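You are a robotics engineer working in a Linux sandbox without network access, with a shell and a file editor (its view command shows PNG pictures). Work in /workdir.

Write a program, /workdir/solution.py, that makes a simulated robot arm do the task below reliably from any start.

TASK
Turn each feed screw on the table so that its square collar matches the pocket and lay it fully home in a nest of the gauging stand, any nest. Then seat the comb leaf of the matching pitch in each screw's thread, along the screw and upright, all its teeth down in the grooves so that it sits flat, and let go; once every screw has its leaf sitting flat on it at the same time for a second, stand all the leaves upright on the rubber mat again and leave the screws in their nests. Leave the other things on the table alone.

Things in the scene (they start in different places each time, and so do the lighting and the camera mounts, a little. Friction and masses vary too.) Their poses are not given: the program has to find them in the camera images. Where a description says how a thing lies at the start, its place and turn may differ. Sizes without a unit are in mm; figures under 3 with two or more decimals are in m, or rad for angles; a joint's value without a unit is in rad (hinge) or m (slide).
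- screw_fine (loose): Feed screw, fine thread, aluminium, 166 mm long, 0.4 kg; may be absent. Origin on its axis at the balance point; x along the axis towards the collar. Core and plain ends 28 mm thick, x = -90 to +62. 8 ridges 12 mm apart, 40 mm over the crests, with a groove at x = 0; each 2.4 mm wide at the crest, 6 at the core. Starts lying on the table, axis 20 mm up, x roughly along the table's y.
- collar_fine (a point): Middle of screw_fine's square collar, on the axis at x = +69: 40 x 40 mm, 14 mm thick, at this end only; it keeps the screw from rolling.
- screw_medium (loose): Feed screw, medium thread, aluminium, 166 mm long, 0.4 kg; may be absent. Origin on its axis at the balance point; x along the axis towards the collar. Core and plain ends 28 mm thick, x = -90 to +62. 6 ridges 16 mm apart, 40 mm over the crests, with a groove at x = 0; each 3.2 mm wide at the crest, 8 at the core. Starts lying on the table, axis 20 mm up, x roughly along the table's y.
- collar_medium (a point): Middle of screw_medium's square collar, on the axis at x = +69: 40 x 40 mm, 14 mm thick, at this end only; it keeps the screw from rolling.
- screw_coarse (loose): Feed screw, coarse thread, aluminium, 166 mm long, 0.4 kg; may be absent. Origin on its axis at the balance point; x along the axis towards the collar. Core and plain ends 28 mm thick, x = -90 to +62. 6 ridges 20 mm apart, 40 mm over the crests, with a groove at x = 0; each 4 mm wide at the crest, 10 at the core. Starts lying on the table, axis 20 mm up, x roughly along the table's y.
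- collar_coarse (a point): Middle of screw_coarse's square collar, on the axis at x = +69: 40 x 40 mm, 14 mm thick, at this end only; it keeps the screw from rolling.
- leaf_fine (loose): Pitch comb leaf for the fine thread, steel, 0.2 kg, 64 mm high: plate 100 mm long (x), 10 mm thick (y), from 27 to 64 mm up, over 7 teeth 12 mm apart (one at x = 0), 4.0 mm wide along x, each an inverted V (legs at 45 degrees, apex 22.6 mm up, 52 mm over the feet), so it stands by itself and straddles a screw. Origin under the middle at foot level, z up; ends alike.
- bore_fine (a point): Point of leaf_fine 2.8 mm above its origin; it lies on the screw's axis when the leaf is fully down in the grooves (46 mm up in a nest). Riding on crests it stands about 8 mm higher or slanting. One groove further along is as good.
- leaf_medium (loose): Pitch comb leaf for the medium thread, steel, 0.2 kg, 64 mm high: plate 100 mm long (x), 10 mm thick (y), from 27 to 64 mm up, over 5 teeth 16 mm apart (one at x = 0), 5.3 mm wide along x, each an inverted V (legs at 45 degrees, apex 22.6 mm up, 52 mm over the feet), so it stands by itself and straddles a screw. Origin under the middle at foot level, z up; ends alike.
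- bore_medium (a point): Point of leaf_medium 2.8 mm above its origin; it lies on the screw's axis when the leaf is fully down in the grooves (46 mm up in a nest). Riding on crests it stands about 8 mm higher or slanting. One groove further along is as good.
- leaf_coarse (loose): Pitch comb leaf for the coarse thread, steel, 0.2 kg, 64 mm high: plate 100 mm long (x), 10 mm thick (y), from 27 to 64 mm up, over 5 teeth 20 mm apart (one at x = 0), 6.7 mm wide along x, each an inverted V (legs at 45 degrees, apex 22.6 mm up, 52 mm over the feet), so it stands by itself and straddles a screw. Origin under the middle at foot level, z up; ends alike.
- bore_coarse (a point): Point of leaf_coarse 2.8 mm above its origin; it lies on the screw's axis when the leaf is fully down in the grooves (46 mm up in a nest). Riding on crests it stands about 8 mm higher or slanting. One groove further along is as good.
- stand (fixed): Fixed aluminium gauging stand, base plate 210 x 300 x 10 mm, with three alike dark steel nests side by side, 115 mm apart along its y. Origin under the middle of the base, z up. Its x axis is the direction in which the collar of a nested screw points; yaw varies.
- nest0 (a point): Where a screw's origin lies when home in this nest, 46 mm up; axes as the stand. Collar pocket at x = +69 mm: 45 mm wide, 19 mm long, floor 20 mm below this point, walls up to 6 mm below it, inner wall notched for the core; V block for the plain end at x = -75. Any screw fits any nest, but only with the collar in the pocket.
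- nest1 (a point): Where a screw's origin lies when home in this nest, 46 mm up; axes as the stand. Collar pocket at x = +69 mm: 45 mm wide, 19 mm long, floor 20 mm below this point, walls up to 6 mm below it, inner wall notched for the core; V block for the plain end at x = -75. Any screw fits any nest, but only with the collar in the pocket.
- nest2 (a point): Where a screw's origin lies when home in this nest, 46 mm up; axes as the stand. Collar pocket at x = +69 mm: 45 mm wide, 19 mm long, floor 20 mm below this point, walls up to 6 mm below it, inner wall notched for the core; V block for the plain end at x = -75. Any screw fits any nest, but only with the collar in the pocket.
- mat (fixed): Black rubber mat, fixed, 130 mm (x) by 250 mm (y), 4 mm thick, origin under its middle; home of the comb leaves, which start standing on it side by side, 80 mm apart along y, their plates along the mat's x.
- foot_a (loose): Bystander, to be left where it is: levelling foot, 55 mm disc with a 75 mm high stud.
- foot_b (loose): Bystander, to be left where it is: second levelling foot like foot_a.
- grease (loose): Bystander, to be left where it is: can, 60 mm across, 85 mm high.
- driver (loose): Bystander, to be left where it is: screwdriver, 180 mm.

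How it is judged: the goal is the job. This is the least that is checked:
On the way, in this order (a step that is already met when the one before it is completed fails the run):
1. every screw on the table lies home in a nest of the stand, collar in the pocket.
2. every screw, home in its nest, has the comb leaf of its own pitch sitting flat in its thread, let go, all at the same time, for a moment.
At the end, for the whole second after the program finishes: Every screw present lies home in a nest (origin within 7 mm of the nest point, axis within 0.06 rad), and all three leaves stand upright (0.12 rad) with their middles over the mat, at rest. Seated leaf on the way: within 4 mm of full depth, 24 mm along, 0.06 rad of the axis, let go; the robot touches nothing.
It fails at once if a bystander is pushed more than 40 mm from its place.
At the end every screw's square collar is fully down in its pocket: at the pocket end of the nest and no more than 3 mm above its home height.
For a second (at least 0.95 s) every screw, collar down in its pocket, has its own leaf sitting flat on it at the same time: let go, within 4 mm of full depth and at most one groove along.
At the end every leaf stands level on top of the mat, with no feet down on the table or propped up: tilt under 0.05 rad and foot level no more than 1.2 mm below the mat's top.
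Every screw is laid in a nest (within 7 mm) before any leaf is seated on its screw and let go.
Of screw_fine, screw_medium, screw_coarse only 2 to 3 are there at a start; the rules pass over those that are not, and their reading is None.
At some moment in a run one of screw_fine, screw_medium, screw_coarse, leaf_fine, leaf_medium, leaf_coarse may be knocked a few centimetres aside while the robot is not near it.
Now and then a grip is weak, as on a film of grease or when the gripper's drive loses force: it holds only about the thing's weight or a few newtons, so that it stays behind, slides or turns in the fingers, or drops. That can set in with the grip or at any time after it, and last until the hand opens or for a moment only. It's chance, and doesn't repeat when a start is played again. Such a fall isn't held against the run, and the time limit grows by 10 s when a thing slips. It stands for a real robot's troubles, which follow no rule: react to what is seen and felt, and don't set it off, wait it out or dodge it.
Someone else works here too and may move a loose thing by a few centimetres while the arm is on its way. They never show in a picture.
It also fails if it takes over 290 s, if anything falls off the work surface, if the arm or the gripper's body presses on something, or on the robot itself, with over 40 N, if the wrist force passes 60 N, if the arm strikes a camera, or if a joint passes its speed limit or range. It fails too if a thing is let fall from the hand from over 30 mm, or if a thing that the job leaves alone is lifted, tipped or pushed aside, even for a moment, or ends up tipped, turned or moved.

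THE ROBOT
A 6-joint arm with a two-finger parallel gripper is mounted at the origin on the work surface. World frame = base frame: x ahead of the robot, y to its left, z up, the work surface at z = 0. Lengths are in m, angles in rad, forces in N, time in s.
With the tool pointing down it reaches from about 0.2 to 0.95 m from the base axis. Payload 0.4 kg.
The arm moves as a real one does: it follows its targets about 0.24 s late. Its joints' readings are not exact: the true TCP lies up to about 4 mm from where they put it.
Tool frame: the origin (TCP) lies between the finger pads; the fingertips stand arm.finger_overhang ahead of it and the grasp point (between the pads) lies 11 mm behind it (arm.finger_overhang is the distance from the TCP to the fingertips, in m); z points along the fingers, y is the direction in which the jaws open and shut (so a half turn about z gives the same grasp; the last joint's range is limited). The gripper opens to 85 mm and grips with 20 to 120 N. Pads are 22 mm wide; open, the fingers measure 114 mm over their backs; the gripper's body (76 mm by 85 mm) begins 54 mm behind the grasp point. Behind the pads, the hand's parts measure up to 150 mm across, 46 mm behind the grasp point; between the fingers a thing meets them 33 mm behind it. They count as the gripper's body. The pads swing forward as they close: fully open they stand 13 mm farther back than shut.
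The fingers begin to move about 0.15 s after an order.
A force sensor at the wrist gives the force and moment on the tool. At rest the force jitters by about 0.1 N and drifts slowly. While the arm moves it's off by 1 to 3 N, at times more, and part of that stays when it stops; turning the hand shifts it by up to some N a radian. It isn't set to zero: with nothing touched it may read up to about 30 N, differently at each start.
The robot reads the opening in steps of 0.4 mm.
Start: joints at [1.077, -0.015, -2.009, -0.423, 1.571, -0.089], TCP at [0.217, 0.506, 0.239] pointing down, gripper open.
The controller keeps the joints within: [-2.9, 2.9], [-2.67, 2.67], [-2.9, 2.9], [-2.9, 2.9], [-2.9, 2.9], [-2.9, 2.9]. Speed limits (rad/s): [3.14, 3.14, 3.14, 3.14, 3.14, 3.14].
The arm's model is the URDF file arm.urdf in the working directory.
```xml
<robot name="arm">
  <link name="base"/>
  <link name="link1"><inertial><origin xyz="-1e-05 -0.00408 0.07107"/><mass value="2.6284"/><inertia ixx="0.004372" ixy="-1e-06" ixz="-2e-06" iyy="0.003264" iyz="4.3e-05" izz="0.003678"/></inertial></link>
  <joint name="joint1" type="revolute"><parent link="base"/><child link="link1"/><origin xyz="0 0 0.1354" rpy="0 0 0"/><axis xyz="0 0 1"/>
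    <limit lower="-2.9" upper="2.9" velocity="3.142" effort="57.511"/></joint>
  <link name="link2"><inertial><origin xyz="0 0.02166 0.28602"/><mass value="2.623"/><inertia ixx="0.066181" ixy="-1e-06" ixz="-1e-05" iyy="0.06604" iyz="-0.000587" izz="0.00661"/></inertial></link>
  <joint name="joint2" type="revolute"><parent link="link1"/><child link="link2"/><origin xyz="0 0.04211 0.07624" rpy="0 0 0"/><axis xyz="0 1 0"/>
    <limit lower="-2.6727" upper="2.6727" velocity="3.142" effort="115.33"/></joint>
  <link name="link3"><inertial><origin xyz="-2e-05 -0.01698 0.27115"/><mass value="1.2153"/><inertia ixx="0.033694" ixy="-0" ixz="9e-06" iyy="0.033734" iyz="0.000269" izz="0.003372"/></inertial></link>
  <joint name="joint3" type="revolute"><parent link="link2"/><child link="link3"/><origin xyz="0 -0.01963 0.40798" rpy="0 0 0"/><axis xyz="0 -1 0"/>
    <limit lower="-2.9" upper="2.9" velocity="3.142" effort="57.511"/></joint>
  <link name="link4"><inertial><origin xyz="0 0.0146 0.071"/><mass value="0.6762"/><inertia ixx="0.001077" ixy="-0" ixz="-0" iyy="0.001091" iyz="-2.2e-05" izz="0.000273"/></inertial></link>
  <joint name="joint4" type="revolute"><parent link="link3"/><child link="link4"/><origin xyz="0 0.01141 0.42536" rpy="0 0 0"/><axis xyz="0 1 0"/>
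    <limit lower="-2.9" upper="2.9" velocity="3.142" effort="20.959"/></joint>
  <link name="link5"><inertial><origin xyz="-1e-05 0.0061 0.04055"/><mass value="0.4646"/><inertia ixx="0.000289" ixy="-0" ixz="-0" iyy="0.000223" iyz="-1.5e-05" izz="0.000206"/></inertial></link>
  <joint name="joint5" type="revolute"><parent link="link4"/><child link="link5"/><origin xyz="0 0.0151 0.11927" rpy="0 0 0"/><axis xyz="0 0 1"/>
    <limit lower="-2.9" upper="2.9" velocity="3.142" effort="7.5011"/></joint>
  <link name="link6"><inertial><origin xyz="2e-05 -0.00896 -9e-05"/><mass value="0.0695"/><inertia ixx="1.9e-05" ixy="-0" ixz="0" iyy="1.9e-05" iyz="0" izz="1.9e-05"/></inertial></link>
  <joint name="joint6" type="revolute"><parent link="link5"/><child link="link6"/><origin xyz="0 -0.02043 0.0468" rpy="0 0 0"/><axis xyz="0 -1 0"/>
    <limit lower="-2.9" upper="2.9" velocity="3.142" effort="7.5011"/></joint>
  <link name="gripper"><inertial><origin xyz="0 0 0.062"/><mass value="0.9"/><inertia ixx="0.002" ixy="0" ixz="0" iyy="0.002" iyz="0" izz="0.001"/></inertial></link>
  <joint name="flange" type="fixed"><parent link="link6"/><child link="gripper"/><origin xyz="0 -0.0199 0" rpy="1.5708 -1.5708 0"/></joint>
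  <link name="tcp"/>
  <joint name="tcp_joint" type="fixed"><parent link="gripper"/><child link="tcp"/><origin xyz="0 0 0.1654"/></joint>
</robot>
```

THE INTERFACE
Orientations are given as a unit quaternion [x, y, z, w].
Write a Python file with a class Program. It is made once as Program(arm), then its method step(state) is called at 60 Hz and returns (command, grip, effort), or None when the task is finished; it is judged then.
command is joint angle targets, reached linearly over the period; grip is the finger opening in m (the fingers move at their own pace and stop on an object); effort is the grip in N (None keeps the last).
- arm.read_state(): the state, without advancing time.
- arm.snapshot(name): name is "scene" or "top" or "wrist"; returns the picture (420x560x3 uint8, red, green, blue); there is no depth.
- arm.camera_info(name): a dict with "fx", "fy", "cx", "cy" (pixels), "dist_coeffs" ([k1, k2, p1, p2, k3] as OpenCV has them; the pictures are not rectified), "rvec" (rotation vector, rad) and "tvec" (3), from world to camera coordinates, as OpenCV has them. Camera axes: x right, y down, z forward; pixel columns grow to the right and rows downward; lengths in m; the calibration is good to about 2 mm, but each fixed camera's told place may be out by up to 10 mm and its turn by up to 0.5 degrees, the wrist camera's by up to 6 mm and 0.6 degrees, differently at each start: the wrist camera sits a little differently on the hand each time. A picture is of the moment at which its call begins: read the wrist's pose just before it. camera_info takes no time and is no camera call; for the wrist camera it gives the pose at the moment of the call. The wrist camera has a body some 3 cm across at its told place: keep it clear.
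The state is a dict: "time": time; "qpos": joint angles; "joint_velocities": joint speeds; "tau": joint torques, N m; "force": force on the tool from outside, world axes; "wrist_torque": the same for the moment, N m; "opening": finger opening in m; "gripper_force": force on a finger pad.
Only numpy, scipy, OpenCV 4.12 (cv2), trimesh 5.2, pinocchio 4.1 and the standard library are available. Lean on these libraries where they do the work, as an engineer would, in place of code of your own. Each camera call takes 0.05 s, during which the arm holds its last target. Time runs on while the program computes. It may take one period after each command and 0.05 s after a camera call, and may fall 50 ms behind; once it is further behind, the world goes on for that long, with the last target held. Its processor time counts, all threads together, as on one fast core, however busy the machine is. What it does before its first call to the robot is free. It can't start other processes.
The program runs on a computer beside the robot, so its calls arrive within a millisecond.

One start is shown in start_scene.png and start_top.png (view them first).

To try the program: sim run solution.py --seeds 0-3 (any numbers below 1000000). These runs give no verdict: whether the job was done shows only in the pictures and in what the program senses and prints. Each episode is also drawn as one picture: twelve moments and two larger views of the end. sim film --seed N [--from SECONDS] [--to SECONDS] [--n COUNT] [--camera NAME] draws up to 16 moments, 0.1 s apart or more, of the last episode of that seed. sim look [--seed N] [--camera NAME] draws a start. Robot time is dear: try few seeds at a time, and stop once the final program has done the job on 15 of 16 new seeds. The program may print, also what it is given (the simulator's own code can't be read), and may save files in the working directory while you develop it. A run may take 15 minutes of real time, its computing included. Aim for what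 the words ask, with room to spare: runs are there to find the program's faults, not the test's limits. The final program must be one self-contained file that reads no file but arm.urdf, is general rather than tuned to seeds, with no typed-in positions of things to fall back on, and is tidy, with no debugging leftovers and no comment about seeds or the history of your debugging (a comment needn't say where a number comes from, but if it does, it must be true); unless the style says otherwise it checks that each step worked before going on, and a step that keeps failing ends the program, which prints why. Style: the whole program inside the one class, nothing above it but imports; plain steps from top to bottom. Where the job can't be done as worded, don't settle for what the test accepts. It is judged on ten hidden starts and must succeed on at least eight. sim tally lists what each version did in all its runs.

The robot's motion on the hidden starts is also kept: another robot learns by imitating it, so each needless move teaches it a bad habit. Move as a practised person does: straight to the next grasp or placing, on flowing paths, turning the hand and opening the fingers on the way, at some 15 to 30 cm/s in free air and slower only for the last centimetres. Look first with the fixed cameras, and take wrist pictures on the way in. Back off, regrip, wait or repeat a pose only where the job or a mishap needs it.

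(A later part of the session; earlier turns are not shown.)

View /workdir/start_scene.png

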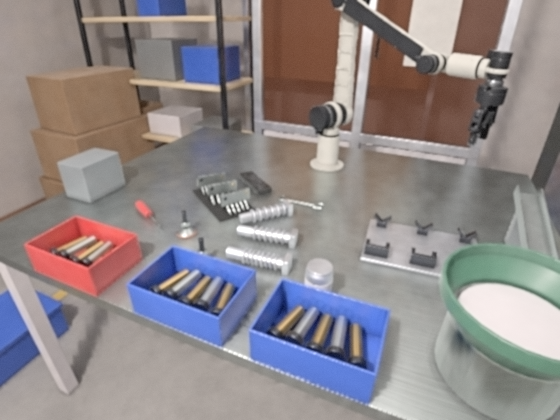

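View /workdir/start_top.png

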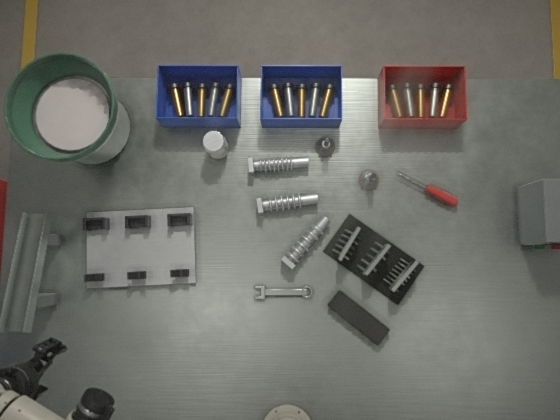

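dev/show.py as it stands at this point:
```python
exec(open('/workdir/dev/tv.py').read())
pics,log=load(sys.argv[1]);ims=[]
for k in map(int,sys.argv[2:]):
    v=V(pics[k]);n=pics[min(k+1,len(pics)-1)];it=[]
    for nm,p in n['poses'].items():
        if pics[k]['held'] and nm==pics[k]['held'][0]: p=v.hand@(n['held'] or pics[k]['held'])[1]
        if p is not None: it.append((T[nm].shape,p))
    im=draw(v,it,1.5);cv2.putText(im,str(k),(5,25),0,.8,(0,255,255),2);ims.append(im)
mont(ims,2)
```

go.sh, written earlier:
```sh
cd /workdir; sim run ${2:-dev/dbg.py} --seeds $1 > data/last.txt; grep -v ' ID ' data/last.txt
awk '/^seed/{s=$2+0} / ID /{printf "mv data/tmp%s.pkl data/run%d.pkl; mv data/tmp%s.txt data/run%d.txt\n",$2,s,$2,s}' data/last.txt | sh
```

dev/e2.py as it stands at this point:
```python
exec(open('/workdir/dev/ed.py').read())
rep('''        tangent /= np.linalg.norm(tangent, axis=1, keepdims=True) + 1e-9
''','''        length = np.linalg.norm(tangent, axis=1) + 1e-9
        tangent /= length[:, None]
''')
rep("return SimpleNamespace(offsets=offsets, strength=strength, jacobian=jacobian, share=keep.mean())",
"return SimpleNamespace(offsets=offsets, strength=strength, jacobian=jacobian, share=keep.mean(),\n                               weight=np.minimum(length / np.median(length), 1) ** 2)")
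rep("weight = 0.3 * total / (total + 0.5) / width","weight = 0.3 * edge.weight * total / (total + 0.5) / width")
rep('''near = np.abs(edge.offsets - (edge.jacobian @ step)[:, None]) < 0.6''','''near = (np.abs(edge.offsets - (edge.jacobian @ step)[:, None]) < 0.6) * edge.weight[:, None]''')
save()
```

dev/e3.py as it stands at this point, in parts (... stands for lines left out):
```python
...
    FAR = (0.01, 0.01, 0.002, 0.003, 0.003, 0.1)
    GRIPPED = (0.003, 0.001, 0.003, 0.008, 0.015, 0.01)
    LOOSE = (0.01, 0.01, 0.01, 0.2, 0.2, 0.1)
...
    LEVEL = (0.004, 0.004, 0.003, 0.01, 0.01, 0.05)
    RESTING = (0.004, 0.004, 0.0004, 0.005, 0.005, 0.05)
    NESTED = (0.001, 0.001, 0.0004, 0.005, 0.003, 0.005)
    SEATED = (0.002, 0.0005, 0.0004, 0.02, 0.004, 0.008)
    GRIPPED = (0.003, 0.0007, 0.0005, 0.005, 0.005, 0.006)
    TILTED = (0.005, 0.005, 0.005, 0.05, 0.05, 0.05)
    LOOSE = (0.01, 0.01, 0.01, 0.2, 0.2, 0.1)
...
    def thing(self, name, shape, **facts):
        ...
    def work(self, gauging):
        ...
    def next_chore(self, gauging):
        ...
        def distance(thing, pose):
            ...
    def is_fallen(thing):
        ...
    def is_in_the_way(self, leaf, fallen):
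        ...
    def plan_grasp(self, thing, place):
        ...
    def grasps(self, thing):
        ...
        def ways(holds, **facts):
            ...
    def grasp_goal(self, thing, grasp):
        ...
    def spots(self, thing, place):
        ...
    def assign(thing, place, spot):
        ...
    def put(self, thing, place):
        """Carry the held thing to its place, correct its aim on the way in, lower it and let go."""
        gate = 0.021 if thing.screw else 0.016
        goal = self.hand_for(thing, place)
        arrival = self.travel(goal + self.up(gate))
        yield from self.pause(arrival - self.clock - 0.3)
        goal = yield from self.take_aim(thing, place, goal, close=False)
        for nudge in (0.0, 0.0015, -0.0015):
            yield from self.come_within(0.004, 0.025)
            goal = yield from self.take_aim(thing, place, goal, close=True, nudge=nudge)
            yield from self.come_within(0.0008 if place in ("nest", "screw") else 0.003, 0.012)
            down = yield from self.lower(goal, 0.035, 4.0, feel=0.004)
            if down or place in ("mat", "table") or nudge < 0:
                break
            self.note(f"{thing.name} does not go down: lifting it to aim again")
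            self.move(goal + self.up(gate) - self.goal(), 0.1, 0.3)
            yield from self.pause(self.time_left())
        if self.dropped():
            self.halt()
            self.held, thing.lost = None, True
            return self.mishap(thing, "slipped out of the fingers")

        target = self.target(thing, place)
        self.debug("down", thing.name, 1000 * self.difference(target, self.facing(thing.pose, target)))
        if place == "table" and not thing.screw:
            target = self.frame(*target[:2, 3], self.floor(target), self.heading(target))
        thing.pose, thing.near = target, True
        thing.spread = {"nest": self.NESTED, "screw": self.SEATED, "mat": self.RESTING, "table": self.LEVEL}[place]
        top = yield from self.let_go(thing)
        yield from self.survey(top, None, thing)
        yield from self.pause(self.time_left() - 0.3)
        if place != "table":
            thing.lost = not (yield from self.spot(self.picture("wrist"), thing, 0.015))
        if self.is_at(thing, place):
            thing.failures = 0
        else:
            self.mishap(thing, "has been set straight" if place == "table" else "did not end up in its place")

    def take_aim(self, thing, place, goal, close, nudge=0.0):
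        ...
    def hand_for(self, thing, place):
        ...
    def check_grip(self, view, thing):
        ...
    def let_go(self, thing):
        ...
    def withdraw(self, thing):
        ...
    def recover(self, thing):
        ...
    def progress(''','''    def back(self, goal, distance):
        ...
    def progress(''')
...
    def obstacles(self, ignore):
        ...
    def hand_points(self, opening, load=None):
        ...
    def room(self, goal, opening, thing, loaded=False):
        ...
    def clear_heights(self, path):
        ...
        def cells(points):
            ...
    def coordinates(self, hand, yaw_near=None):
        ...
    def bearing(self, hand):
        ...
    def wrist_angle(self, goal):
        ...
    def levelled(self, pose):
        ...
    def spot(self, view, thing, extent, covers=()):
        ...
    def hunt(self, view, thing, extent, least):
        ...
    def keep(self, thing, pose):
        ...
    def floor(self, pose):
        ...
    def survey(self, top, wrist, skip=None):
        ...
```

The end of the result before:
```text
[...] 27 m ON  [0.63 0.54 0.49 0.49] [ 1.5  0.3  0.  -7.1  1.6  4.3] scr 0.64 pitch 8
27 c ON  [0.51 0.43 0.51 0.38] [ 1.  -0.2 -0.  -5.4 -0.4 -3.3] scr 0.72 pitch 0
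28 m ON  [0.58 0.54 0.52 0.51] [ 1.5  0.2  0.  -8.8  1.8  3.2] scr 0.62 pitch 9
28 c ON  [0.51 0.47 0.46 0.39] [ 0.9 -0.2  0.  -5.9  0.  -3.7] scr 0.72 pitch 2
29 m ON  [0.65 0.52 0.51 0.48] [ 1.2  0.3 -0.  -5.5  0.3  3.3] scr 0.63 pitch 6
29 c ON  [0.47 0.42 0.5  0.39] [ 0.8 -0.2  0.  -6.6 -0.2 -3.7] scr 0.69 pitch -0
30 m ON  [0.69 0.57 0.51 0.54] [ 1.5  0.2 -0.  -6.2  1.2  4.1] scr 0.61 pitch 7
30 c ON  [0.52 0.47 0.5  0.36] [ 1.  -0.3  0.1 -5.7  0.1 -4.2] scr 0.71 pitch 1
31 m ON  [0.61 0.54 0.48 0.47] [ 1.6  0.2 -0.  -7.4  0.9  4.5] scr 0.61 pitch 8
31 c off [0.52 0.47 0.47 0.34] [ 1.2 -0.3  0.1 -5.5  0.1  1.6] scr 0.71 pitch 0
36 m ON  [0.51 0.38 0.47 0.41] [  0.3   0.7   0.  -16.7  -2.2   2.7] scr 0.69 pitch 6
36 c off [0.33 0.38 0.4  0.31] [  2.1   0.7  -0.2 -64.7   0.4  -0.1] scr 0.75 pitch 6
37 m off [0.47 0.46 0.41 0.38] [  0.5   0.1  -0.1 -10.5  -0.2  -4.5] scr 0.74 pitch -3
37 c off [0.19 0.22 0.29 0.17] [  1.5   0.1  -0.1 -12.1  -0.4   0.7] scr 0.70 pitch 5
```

```bash
cd /workdir; cat > dev/e4.py <<'E'
exec(open('/workdir/dev/ed.py').read())
rep('''        thing.pose, thing.near = target, True
        thing.spread = {"nest": self.NESTED, "screw": self.SEATED, "mat": self.RESTING, "table": self.LEVEL}[place]
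''','''        thing.spread = {"nest": self.NESTED, "screw": self.SEATED, "mat": self.RESTING, "table": self.LEVEL}[place]
        if down or place in ("mat", "table"):
            thing.pose = target
        else:
            thing.spread = self.TILTED
''')
save()
E
python3 dev/e4.py; sh dev/go.sh 1,3,4 ; grep -v ' top \|screw?' data/run1.txt | cut -c1-150 | tail -90
```

```text
seed 1: ran (45.55 s, 0.13 s of it while the program computed)
  peaks (forces smoothed over 0.04 s; joint_speed as a share of its limit): {'wrist_N': 54.58, 'joint_speed': 0.72}
  printed:
    0.7 s: found screw_fine, screw_medium
    34.1 s: leaf_fine did not end up in its place
    38.0 s: leaf_fine is not where it was
    40.1 s: leaf_fine has been moved
    41.9 s: leaf_fine is hemmed in: the hand met something
    44.2 s: leaf_fine is hemmed in: the hand met something
    Stopped: leaf_fine could not be brought to its place in 5 tries
seed 3: ran (78.33 s, 2.09 s of it while the program computed)
  peaks (forces smoothed over 0.04 s; joint_speed as a share of its limit): {'wrist_N': 51.63, 'joint_speed': 0.47}; upsets: ['screw_fine was moved 25 mm at 2.5 s', 'leaf_coarse knocked at 36.9 s']
  printed:
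    0.4 s: found screw_medium, screw_coarse, screw_fine
    8.6 s: screw_fine has been moved
    55.0 s: leaf_coarse has been moved
    59.5 s: leaf_coarse has been moved
    62.3 s: leaf_coarse is hemmed in: the hand met something
    67.5 s: leaf_coarse is not square between the fingers
    73.0 s: leaf_coarse is hemmed in: the hand met something
    76.9 s: leaf_coarse has been moved
    Stopped: leaf_coarse could not be brought to its place in 5 tries
seed 4: ran (50.58 s, 0.15 s of it while the program computed)
  peaks (forces smoothed over 0.04 s; joint_speed as a share of its limit): {'wrist_N': 9.72, 'joint_speed': 0.4}
  printed:
    0.7 s: found screw_medium, screw_coarse
    34.6 s: every screw has its leaf sitting flat on it
    49.2 s: done: the screws are in their nests and the leaves stand on the mat
seed 1 drawn, picture: /workdir/pics/film_63_1.png
seed 3 drawn, picture: /workdir/pics/film_63_3.png
seed 4 drawn, picture: /workdir/pics/film_63_4.png
3 run
34.77 #26 hunt 0.01 0 0.26 [491.1 234.7   3.3 167.2   2.6  -2.1] 0.40 1.00 0.09
34.80 #26 hunt 0.04 0 0.27 [481.8 232.1  42.4 163.4  11.5 -22.5] 0.39 1.00 0.36
34.82 #26 hunt 0.04 0 0.23 [451.3 227.9  36.8 174.9  -1.1  -8. ] 0.45 0.95 0.68
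34.82 #26 hunt 0.04 0 0.18 [416.  221.9  38.3 168.2  -0.5  -5.9] 0.37 0.79 0.21
34.90 #26 hunt 0.03 1.90 0.34 [ 494.   246.2   34.6 3266.2  -33.5 1896.9] 0.30 1.00 0.18
34.90 #26 hunt 0.03 1.90 0.23 [ 474.1  215.2   25.6 1749.3  -20.5 1904.9] 0.36 1.00 0.10
34.90 #26 hunt 0.03 1.90 0.22 [ 472.3  258.4   24.7  345.4   48.4 1902.7] 0.31 1.00 0.07
34.97 #26 hunt 0.04 1.40 0.31 [ 493.   242.8   24.  3227.1  -33.6 1398.7] 0.32 1.00 0.22
34.97 #26 hunt 0.04 1.40 0.24 [ 487.8  265.6   40.4 1743.2   49.4 1402.5] 0.62 1.00 0.05
34.97 #26 hunt 0.04 1.40 0.21 [ 487.2  201.9   32.1 3297.1  -65.7 1402.1] 0.36 0.97 0.15
35.03 #26 hunt 0.04 0.90 0.31 [ 496.9  242.    39.1 3217.6  -19.1  899.5] 0.27 1.00 0.10
35.03 #26 hunt 0.04 0.90 0.21 [ 485.   207.9   37.  1784.5  -22.9  898.7] 0.29 1.00 0.06
35.03 #26 hunt 0.04 0.90 0.21 [ 451.9  268.3   34.3 1199.9   -2.   899.2] 0.20 0.98 0.06
35.12 #26 hunt 0.04 0.40 0.35 [479.  258.2  30.8 177.6 -12.2 399.2] 0.55 1.00 0.06
35.12 #26 hunt 0.04 0.40 0.32 [452.3 254.4  44.4 171.7   9.1 408.6] 0.49 0.90 0.50
35.13 #26 hunt 0.04 0.40 0.27 [422.7 248.6  35.7 163.6  -0.8 400.1] 0.45 0.76 0.21
35.22 #26 hunted [ 487.8  265.6   40.4 1743.2   49.4 1402.5] 0.62 0.62
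36.27 #27 hunt 0.01 0 0.32 [483.6 234.8   3.1 171.7 -12.   13.7] 0.55 1.00 0.04
36.27 #27 hunt 0.01 0 0.26 [435.4 226.7   0.4 171.7   2.   17.8] 0.56 1.00 0.05
36.27 #27 hunt 0.01 0 0.20 [400.1 220.    6.5 168.7  -0.3   8.4] 0.40 1.00 0.11
36.32 #27 hunt 0.04 0 0.32 [482.4 233.4  38.8 178.2  10.7  -4.4] 0.48 1.00 0.41
36.32 #27 hunt 0.04 0 0.27 [447.  227.   40.4 175.2  -2.3  -6.9] 0.46 1.00 0.62
36.33 #27 hunt 0.04 0 0.25 [ 546.6  279.6   40.6 1703.3   -1.6  -13.5] 0.22 0.90 0.11
36.42 #27 hunt 0.03 1.90 0.35 [ 503.4  246.8   38.7 3269.1  -19.  1894.8] 0.35 1.00 0.11
36.43 #27 hunt 0.03 1.90 0.30 [ 484.7  321.1   22.2  191.6   86.8 1903.6] 0.16 1.00 0.16
36.43 #27 hunt 0.03 1.90 0.29 [ 478.7  280.5   38.   193.1   50.1 1895.6] 0.29 1.00 0.31
36.52 #27 hunt 0.04 1.40 0.32 [ 500.   241.    38.2 3268.9   88.8 1402.4] 0.37 1.00 0.20
36.52 #27 hunt 0.04 1.40 0.31 [ 475.3  290.5   34.8  177.8 -101.  1405.2] 0.44 1.00 0.07
36.53 #27 hunt 0.04 1.40 0.25 [ 436.9  284.1   35.3  167.9  -15.4 1406.8] 0.52 1.00 0.06
36.60 #27 hunt 0.04 0.90 0.33 [ 496.   244.9   34.9 3322.8  -44.1  898.8] 0.31 1.00 0.21
36.60 #27 hunt 0.04 0.90 0.28 [484.7 315.4  34.1 167.   -9.9 901.8] 0.29 1.00 0.09
36.62 #27 hunt 0.04 0.90 0.28 [ 455.3  312.2   33.5 3329.8  -21.5  908.2] 0.50 1.00 0.08
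36.72 #27 hunt 0.04 0.40 0.48 [478.7 258.2  40.9 180.3   2.8 399.1] 0.60 1.00 0.32
36.72 #27 hunt 0.04 0.40 0.38 [438.9 251.1  39.3 168.7  -2.4 397.4] 0.54 1.00 0.29
36.72 #27 hunt 0.04 0.40 0.31 [ 488.8  209.1   38.8 3311.7   14.5  405.7] 0.51 1.00 0.20
36.80 #27 hunted [478.7 258.2  40.9 180.3   2.8 399.1] 0.60 0.60
36.80 #27 plan leaf_fine screw 6.34 [481.7 242.2  79.6 180.3   2.8 399.1] 2.25
37.53 #28 spot leaf_fine 0.06 [ -0.4   5.5 -12.7 106.1  -4.   -4.9] 0.55 0.50 1.00 z 31.38
37.95 #29 spot leaf_fine 0.02 [   9.8  -14.8    7.3 -140.9  -92.9  -42.8] 0.39 0.30 0.94 z 30.62
37.95 #29 ** leaf_fine is not where it was
38.57 #30 hunt 0.01 0 0.35 [504.9 265.7   3.2 259.1  -7.1   1.3] 0.35 1.00 0.09
38.57 #30 hunt 0.01 0 0.26 [437.9 247.1   7.3 195.4  -2.1   0.6] 0.62 0.66 0.07
38.57 #30 hunt 0.01 0 0.25 [ 441.1  298.4   -0.9 1786.8   -2.9    0.2] 0.31 0.91 0.10
38.62 #30 hunt 0.04 0 0.34 [516.5 242.6  37.7 157.7  -5.4  -5. ] 0.26 0.95 0.09
38.62 #30 hunt 0.04 0 0.28 [517.1 279.4  40.5 263.1  -1.4  -2.7] 0.26 0.89 0.07
38.62 #30 hunt 0.04 0 0.21 [483.5 228.7  36.8 189.1   1.2   5.2] 0.37 0.74 0.23
38.68 #30 hunt 0.03 1.90 0.36 [ 505.9  252.    27.2 3273.1  -25.7 1899.1] 0.48 1.00 0.11
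38.70 #30 hunt 0.03 1.90 0.28 [ 460.4  242.8   26.1 1816.8  -60.6 1904. ] 0.30 0.99 0.08
38.70 #30 hunt 0.03 1.90 0.25 [ 489.5  286.    25.1 1749.1  -20.8 1902.1] 0.39 1.00 0.05
38.78 #30 hunt 0.04 1.40 0.36 [ 502.4  238.2   34.1 1843.9  -49.6 1402.2] 0.33 1.00 0.09
38.78 #30 hunt 0.04 1.40 0.28 [ 494.3  272.5   31.7 1795.   -76.7 1402.4] 0.30 1.00 0.09
38.80 #30 hunt 0.04 1.40 0.23 [ 467.9  230.1   34.8 2796.2   13.4 1399.5] 0.21 0.91 0.13
38.88 #30 hunt 0.04 0.90 0.34 [ 505.3  243.6   25.6 1749.4   31.6  896.4] 0.43 1.00 0.09
38.88 #30 hunt 0.04 0.90 0.26 [505.5 305.7  35.7 120.4 -38.  888.7] 0.32 0.99 0.08
38.88 #30 hunt 0.04 0.90 0.20 [434.9 296.7  32.3 178.6 -21.2 894.3] 0.58 0.67 0.13
38.95 #30 hunt 0.04 0.40 0.24 [485.9 283.3  37.4 461.1 -32.3 403.3] 0.21 0.94 0.09
38.95 #30 hunt 0.04 0.40 0.23 [ 510.7  225.4   41.7 3262.5  -49.8  393.7] 0.25 0.90 0.11
38.97 #30 hunt 0.04 0.40 0.20 [518.1 264.3  38.7   2.7  -3.8 403.5] 0.27 1.00 0.08
39.03 #30 hunted [ 453.   238.3   17.1  136.6 -108.4  -86. ] 0.74 0.62
39.03 #30 plan leaf_fine screw 7.92 [ 448.   241.2   58.7  136.6 -108.4  -86. ] 0.44
39.98 #31 spot leaf_fine 0.06 [  2.7   6.8   7.1 147.7 -15.3  28.2] 0.53 0.53 0.96 z 23.84
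40.08 #32 spot leaf_fine 0.02 [  -7.8  -16.4    1.  -130.    -3.5   16.7] 0.63 0.41 0.83 z 22.92
40.08 #32 ** leaf_fine has been moved
40.08 #32 plan leaf_fine screw 1.87 [ 443.2  230.4   64.5  182.  -126.6  -73.6] 6.43
40.48 #33 spot leaf_fine 0.06 [ -5.2  -3.9  -4.9 -32.   86.5   5.5] 0.67 0.67 0.93 z 17.72
40.68 #34 spot leaf_fine 0.02 [-0.   3.  -2.1 32.4  2.5 -1.3] 0.71 0.71 0.97 z 15.36
41.90 #34 ** leaf_fine is hemmed in: the hand met something
42.60 #35 hunt 0.01 0 0.33 [419.3 224.3  -2.6 175.8   1.3 -20.7] 0.62 0.95 0.05
42.62 #35 hunt 0.01 0 0.33 [455.1 231.    6.8 173.3  12.2 -25.2] 0.73 1.00 0.04
42.62 #35 hunt 0.01 0 0.27 [483.3 236.1   1.7 179.2 -12.4 -18.8] 0.54 1.00 0.07
42.65 #35 hunt 0.04 0 0.24 [468.3 234.4  30.1 173.3 -13.  -29.5] 0.59 1.00 0.48
42.67 #35 hunt 0.04 0 0.16 [433.4 228.2  31.4 175.3  -1.6 -30.3] 0.53 0.88 0.31
42.67 #35 hunt 0.04 0 0.15 [400.5 222.6  35.2 183.1   1.4 -26.8] 0.44 0.71 0.08
42.75 #35 hunt 0.03 1.90 0.30 [ 480.4  249.7   40.3 1742.9  -35.4 1894.9] 0.38 1.00 0.09
42.75 #35 hunt 0.03 1.90 0.23 [ 477.2  198.3   19.8 3226.    27.3 1901.8] 0.26 1.00 0.08
42.75 #35 hunt 0.03 1.90 0.18 [ 406.4  271.7   29.8  160.5   -4.  1900.9] 0.20 0.66 0.17
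42.83 #35 hunt 0.04 1.40 0.23 [ 479.6  257.9   33.  1597.6  -29.  1398.4] 0.25 1.00 0.07
42.83 #35 hunt 0.04 1.40 0.21 [ 489.2  203.1   32.5 3265.9   52.2 1402.6] 0.30 1.00 0.15
42.83 #35 hunt 0.04 1.40 0.16 [ 407.3  242.3   30.9  167.8    5.6 1397.5] 0.30 0.84 0.07
42.90 #35 hunt 0.04 0.90 0.23 [ 484.3  210.1   35.5 1804.7  -46.3  897.2] 0.31 1.00 0.08
42.90 #35 hunt 0.04 0.90 0.21 [479.2 259.6  34.  161.1 -16.8 904.8] 0.38 0.92 0.20
42.90 #35 hunt 0.04 0.90 0.18 [ 446.6  265.4   34.3 1283.5   -6.8  899.3] 0.20 0.99 0.06
42.95 #35 hunt 0.04 0.40 0.41 [453.6 268.5  38.4 173.6  -0.9 399.2] 0.40 0.92 0.54
42.97 #35 hunt 0.04 0.40 0.28 [ 462.   222.5   40.6 3313.2    9.   361.9] 0.43 0.94 0.32
42.97 #35 hunt 0.04 0.40 0.27 [480.3 264.   36.5 174.4 -40.4 398.7] 0.57 0.98 0.08
43.05 #35 hunted [455.1 231.    6.8 173.3  12.2 -25.2] 0.73 0.73
43.05 #35 plan leaf_fine screw 6.56 [455.1 231.   48.8 173.3  -0.    0. ] 1.64
43.47 #36 spot leaf_fine 0.06 [-1.8  0.3  1.1 -6.5  9.5  1.1] 0.65 0.65 0.99 z 7.87
43.60 #37 spot leaf_fine 0.02 [ -2.7   0.4   3.6 -12.4  16.1   1.1] 0.64 0.61 0.99 z 11.47
44.17 #37 ** leaf_fine is hemmed in: the hand met something
```

```bash
cd /workdir; grep -v ' top \|screw?\|hunt ' data/run1.txt | cut -c1-150 | sed -n 30,52p; grep -v 'screw?\|hunt ' data/run3.txt | cut -c1-150 | awk '$1>33' | head -70;  python3 dev/show.py 1 25 26 27 36
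```

View /workdir/pics/a.png

View /workdir/pics/film_63_3.png

```text
24.03 #16 spot screw_medium 0.00 [ 1.1  1.2  0.2 -0.4  0.2  0.2] 0.71 0.71 0.88 z 44.39
24.30 #17 grip leaf_medium [-0.3  0.2 -0.1 -2.4  1.9 -1.1] 0.61 0.49
24.30 #17 spot screw_medium 0.00 [ 0.1  0.1  0.1  0.4 -0.2  0.4] 0.93 0.93 0.60 z 44.51
25.63 #17 down leaf_medium [ 0.4 -0.2 -0.8 -1.3 -1.8  0.1]
26.22 #19 spot leaf_medium 0.01 [-0.  -0.1 -0.3 -4.4 -0.4 -2.7] 0.50 0.50 0.79 z 41.42
26.22 #19 plan leaf_fine screw 1.59 [ 467.7 -207.9   43.7 -515.8    0.     0. ] 30.28
28.50 #20 spot leaf_fine 0.06 [ 0.9 -1.8 -0.  -0.9  0.4 -0.1] 0.96 0.96 0.97 z 1.72
28.88 #21 spot leaf_fine 0.02 [ 0.1 -0.4 -0.1 -1.3  2.6  0.6] 0.87 0.87 0.99 z 1.65
31.87 #22 grip leaf_fine [-0.1  0.  -0.1 -6.   0.6  1.8] 0.68 0.50
31.93 #22 spot stand 0.02 [ 0.5  0.  -0.7 -0.4 -4.8 -3.2] 0.74 0.74 0.42 z -1.41
31.95 #22 spot screw_fine 0.00 [ 0.  -0.1  0.  -0.2  0.4  0.7] 0.70 0.70 0.85 z 44.89
32.27 #23 grip leaf_fine [-0.3  0.  -0.1 -1.7  2.7 -0.1] 0.66 0.50
32.27 #23 spot screw_fine 0.00 [ 0.   0.2  0.1  0.3 -0.   0.5] 0.93 0.93 0.56 z 44.96
33.55 #23 down leaf_fine [ 0.4 -0.2 -1.5 -1.3 -1.4  0.6]
34.15 #25 spot leaf_fine 0.01 [  0.6  -0.   -0.5 -11.3  -1.3  -1.6] 0.38 0.38 0.78 z 41.67
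34.15 #25 ** leaf_fine did not end up in its place
35.22 #26 hunted [ 487.8  265.6   40.4 1743.2   49.4 1402.5] 0.62 0.62
36.80 #27 hunted [478.7 258.2  40.9 180.3   2.8 399.1] 0.60 0.60
36.80 #27 plan leaf_fine screw 6.34 [481.7 242.2  79.6 180.3   2.8 399.1] 2.25
37.53 #28 spot leaf_fine 0.06 [ -0.4   5.5 -12.7 106.1  -4.   -4.9] 0.55 0.50 1.00 z 31.38
37.95 #29 spot leaf_fine 0.02 [   9.8  -14.8    7.3 -140.9  -92.9  -42.8] 0.39 0.30 0.94 z 30.62
37.95 #29 ** leaf_fine is not where it was
39.03 #30 hunted [ 453.   238.3   17.1  136.6 -108.4  -86. ] 0.74 0.62
33.85 #22 grip leaf_coarse [-0.1 -0.1 -0.1  0.2  5.   2. ] 0.76 0.46
33.95 #22 spot stand 0.02 [-0.1  0.9 -2.9 -5.8 -0.1 -6.7] 0.70 0.70 0.68 z -1.85
33.97 #22 spot screw_coarse 0.00 [ 1.   0.7  0.1 -0.4  0.3 -1.8] 0.97 0.97 0.82 z 44.59
34.27 #23 grip leaf_coarse [ 0.   0.2 -0.2  0.8  1.6 -0.9] 0.68 0.46
34.27 #23 spot screw_coarse 0.00 [-0.4 -0.2  0.   0.3 -0.1 -1.1] 1.25 1.25 0.54 z 44.60
35.30 #23 down leaf_coarse [ 0.3 -0.1 -0.1 -0.3 -1.  -0.4]
35.48 #24 top screw_medium 0.42 0.69 [ 0. -0.] 0.40 [ 0. -0.  0. -0. -0.  0.]
35.55 #24 top screw_fine 0.33 0.71 [-2.   0.1] 0.33 [-2.   0.1  0.   0.   0.  -0. ]
35.58 #24 top leaf_fine 0.51 0.91 [-1.   1.7] 0.51 [-1.   1.7  0.   0.   0.  -0. ]
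35.63 #24 top leaf_medium 0.57 0.86 [-1.3  1.5] 0.57 [-1.3  1.5 -0.  -0.  -0.  -0. ]
35.87 #25 spot leaf_coarse 0.01 [ 0.3 -0.3 -0.2 -9.1 -1.5  2.4] 0.55 0.55 0.78 z 41.59
35.87 #25 plan leaf_medium screw 2.05 [ 490.6 -399.6   44.6 -731.1    0.     0. ] 30.24
39.33 #26 spot leaf_medium 0.06 [ 0.1  1.4 -0.1  0.2  0.3 -0.6] 1.06 1.06 1.00 z 2.52
39.72 #27 spot leaf_medium 0.02 [ 0.1  0.2 -0.2  2.   2.6  0.1] 0.96 0.96 0.99 z 2.36
43.97 #28 grip leaf_medium [-0.1 -0.2 -0.2  0.3  2.2  1.4] 0.71 0.47
44.05 #28 spot stand 0.02 [ 0.5  0.1  0.9  1.9 -6.7  2.4] 0.72 0.72 0.67 z -0.93
44.07 #28 spot screw_medium 0.00 [ 0.9  0.5  0.1 -0.2  0.4 -1. ] 0.93 0.93 0.82 z 44.69
44.37 #29 grip leaf_medium [ 0.   0.2 -0.2  0.6  0.9 -0.3] 0.62 0.47
44.37 #29 spot screw_medium 0.00 [-0.2 -0.   0.   0.3 -0.2  0. ] 1.15 1.15 0.61 z 44.70
45.68 #29 down leaf_medium [ 0.5 -0.3 -0.6 -1.8 -2.   1.8]
45.85 #30 top screw_fine 0.35 0.72 [0. 0.] 0.35 [ 0.  0.  0.  0.  0. -0.]
45.90 #30 top leaf_fine 0.51 0.91 [-1.   1.7] 0.51 [-1.   1.7  0.   0.   0.  -0. ]
46.28 #31 spot leaf_medium 0.01 [ 0.4 -0.2 -0.3  0.3 -2.1  2.4] 0.63 0.63 0.77 z 41.60
46.28 #31 plan leaf_fine screw 1.46 [ 539.  -336.2   44.6 -525.3    0.     0. ] 81.16
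49.13 #32 spot leaf_fine 0.06 [ 0.4  1.2 -0.1 -6.3  1.   1.9] 1.01 1.01 1.00 z 2.51
49.52 #33 spot leaf_fine 0.02 [ 0.1  0.6 -0.1  4.4  2.3  1.5] 0.94 0.94 0.98 z 2.44
53.07 #34 grip leaf_fine [-0.   0.1 -0.3 -4.2  6.2  0.2] 0.65 0.48
53.13 #34 spot stand 0.02 [ 0.5 -0.8  1.2 -1.8 -8.6 -0.7] 0.74 0.74 0.41 z 0.23
53.15 #34 spot screw_fine 0.00 [ 0.3  0.3 -0.  -1.4  0.4  0.3] 0.80 0.80 0.82 z 45.51
53.48 #35 grip leaf_fine [ 0.  -0.1 -0.3  0.1  1.6 -0.2] 0.65 0.48
53.48 #35 spot screw_fine 0.00 [-0.4  0.2 -0.   0.1 -0.   0. ] 1.04 1.04 0.56 z 45.47
54.83 #35 down leaf_fine [ 0.4 -0.4 -1.6 -1.6 -1.5 -0.1]
55.00 #36 top leaf_coarse 0.11 0.78 [ 5.9 -4.2] 0.25 [-52.7 -20.2  -0.1   0.   -0.   -0. ]
55.00 #36 ** leaf_coarse has been moved
55.40 #37 spot leaf_fine 0.01 [  0.7  -0.5  -0.3 -12.5  -4.9  -4.6] 0.51 0.51 0.76 z 42.33
57.62 #38 hunted [  468.5   423.9    26.8 -1544.2    46.9  1902.8] 0.62 0.62
57.62 #38 plan leaf_coarse table 7.93 [ 452.4  422.9   38.7  -17.3 -751.7   64.3] 4.06
59.02 #39 spot leaf_coarse 0.06 [-13.6   5.1  -3.8 -89.   18.   -4.6] 0.60 0.50 0.66 z 33.51
59.45 #40 spot leaf_coarse 0.02 [ 20.5   0.2   0.7 -19.8   7.  -18.3] 0.59 0.57 0.69 z 32.58
59.45 #40 ** leaf_coarse has been moved
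59.45 #40 plan leaf_coarse table 7.85 [ 455.6  415.1   46.2    9.3 -643.9   78.1] 4.05
60.42 #41 spot leaf_coarse 0.06 [  1.   -1.6  -0.4 -31.2   3.5  15.6] 0.63 0.63 0.65 z 31.06
60.96 #42 spot leaf_coarse 0.02 [ -0.7   5.2  -2.1 -26.4   3.9  49.2] 0.58 0.58 0.59 z 36.59
62.26 #42 ** leaf_coarse is hemmed in: the hand met something
63.34 #43 hunted [  471.1   423.4    40.8 -1522.1  -158.3  1850.6] 0.73 0.62
63.34 #43 plan leaf_coarse table 4.51 [ 455.6  424.7   53.4  180.8 -690.2 -205.8] 7.87
64.48 #44 spot leaf_coarse 0.06 [ 20.2   0.8   0.3 -15.7   9.5  31.5] 0.66 0.64 0.67 z 44.64
64.97 #45 spot leaf_coarse 0.02 [ -8.4   2.9   0.7  22.5 -15.6  15.7] 0.63 0.58 0.61 z 45.63
67.50 #46 ** leaf_coarse is not square between the fingers
69.85 #47 hunted [  465.7   429.7    21.4 -1555.1    75.9  1910.1] 0.59 0.52
69.85 #47 plan leaf_coarse table 9.15 [ 449.3  428.5   33.   -37.2 -608.1   92.5] 3.40
71.23 #48 spot leaf_coarse 0.06 [ 13.4   4.6  -6.2 -56.    9.  -21.3] 0.55 0.51 0.82 z 26.71
71.78 #49 spot leaf_coarse 0.02 [ -1.1   6.2  -3.  -33.   20.3  28.6] 0.53 0.53 0.62 z 33.56
73.00 #49 ** leaf_coarse is hemmed in: the hand met something
74.05 #50 hunted [  473.4   395.3    23.6 -1531.7   -49.1  1463.5] 0.71 0.64
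74.05 #50 plan leaf_coarse table 9.38 [ 463.9  395.8   41.2   55.  -313.1  -51.6] 2.49
75.03 #51 spot leaf_coarse 0.06 [-17.1  -3.3  -0.3   1.6   2.9  21. ] 0.79 0.68 0.69 z 19.45
76.92 #52 spot leaf_coarse 0.02 [-18.8  -1.2  -2.9  24.8  25.4   7. ] 0.51 0.44 0.66 z 16.65
76.92 #52 ** leaf_coarse has been moved
```

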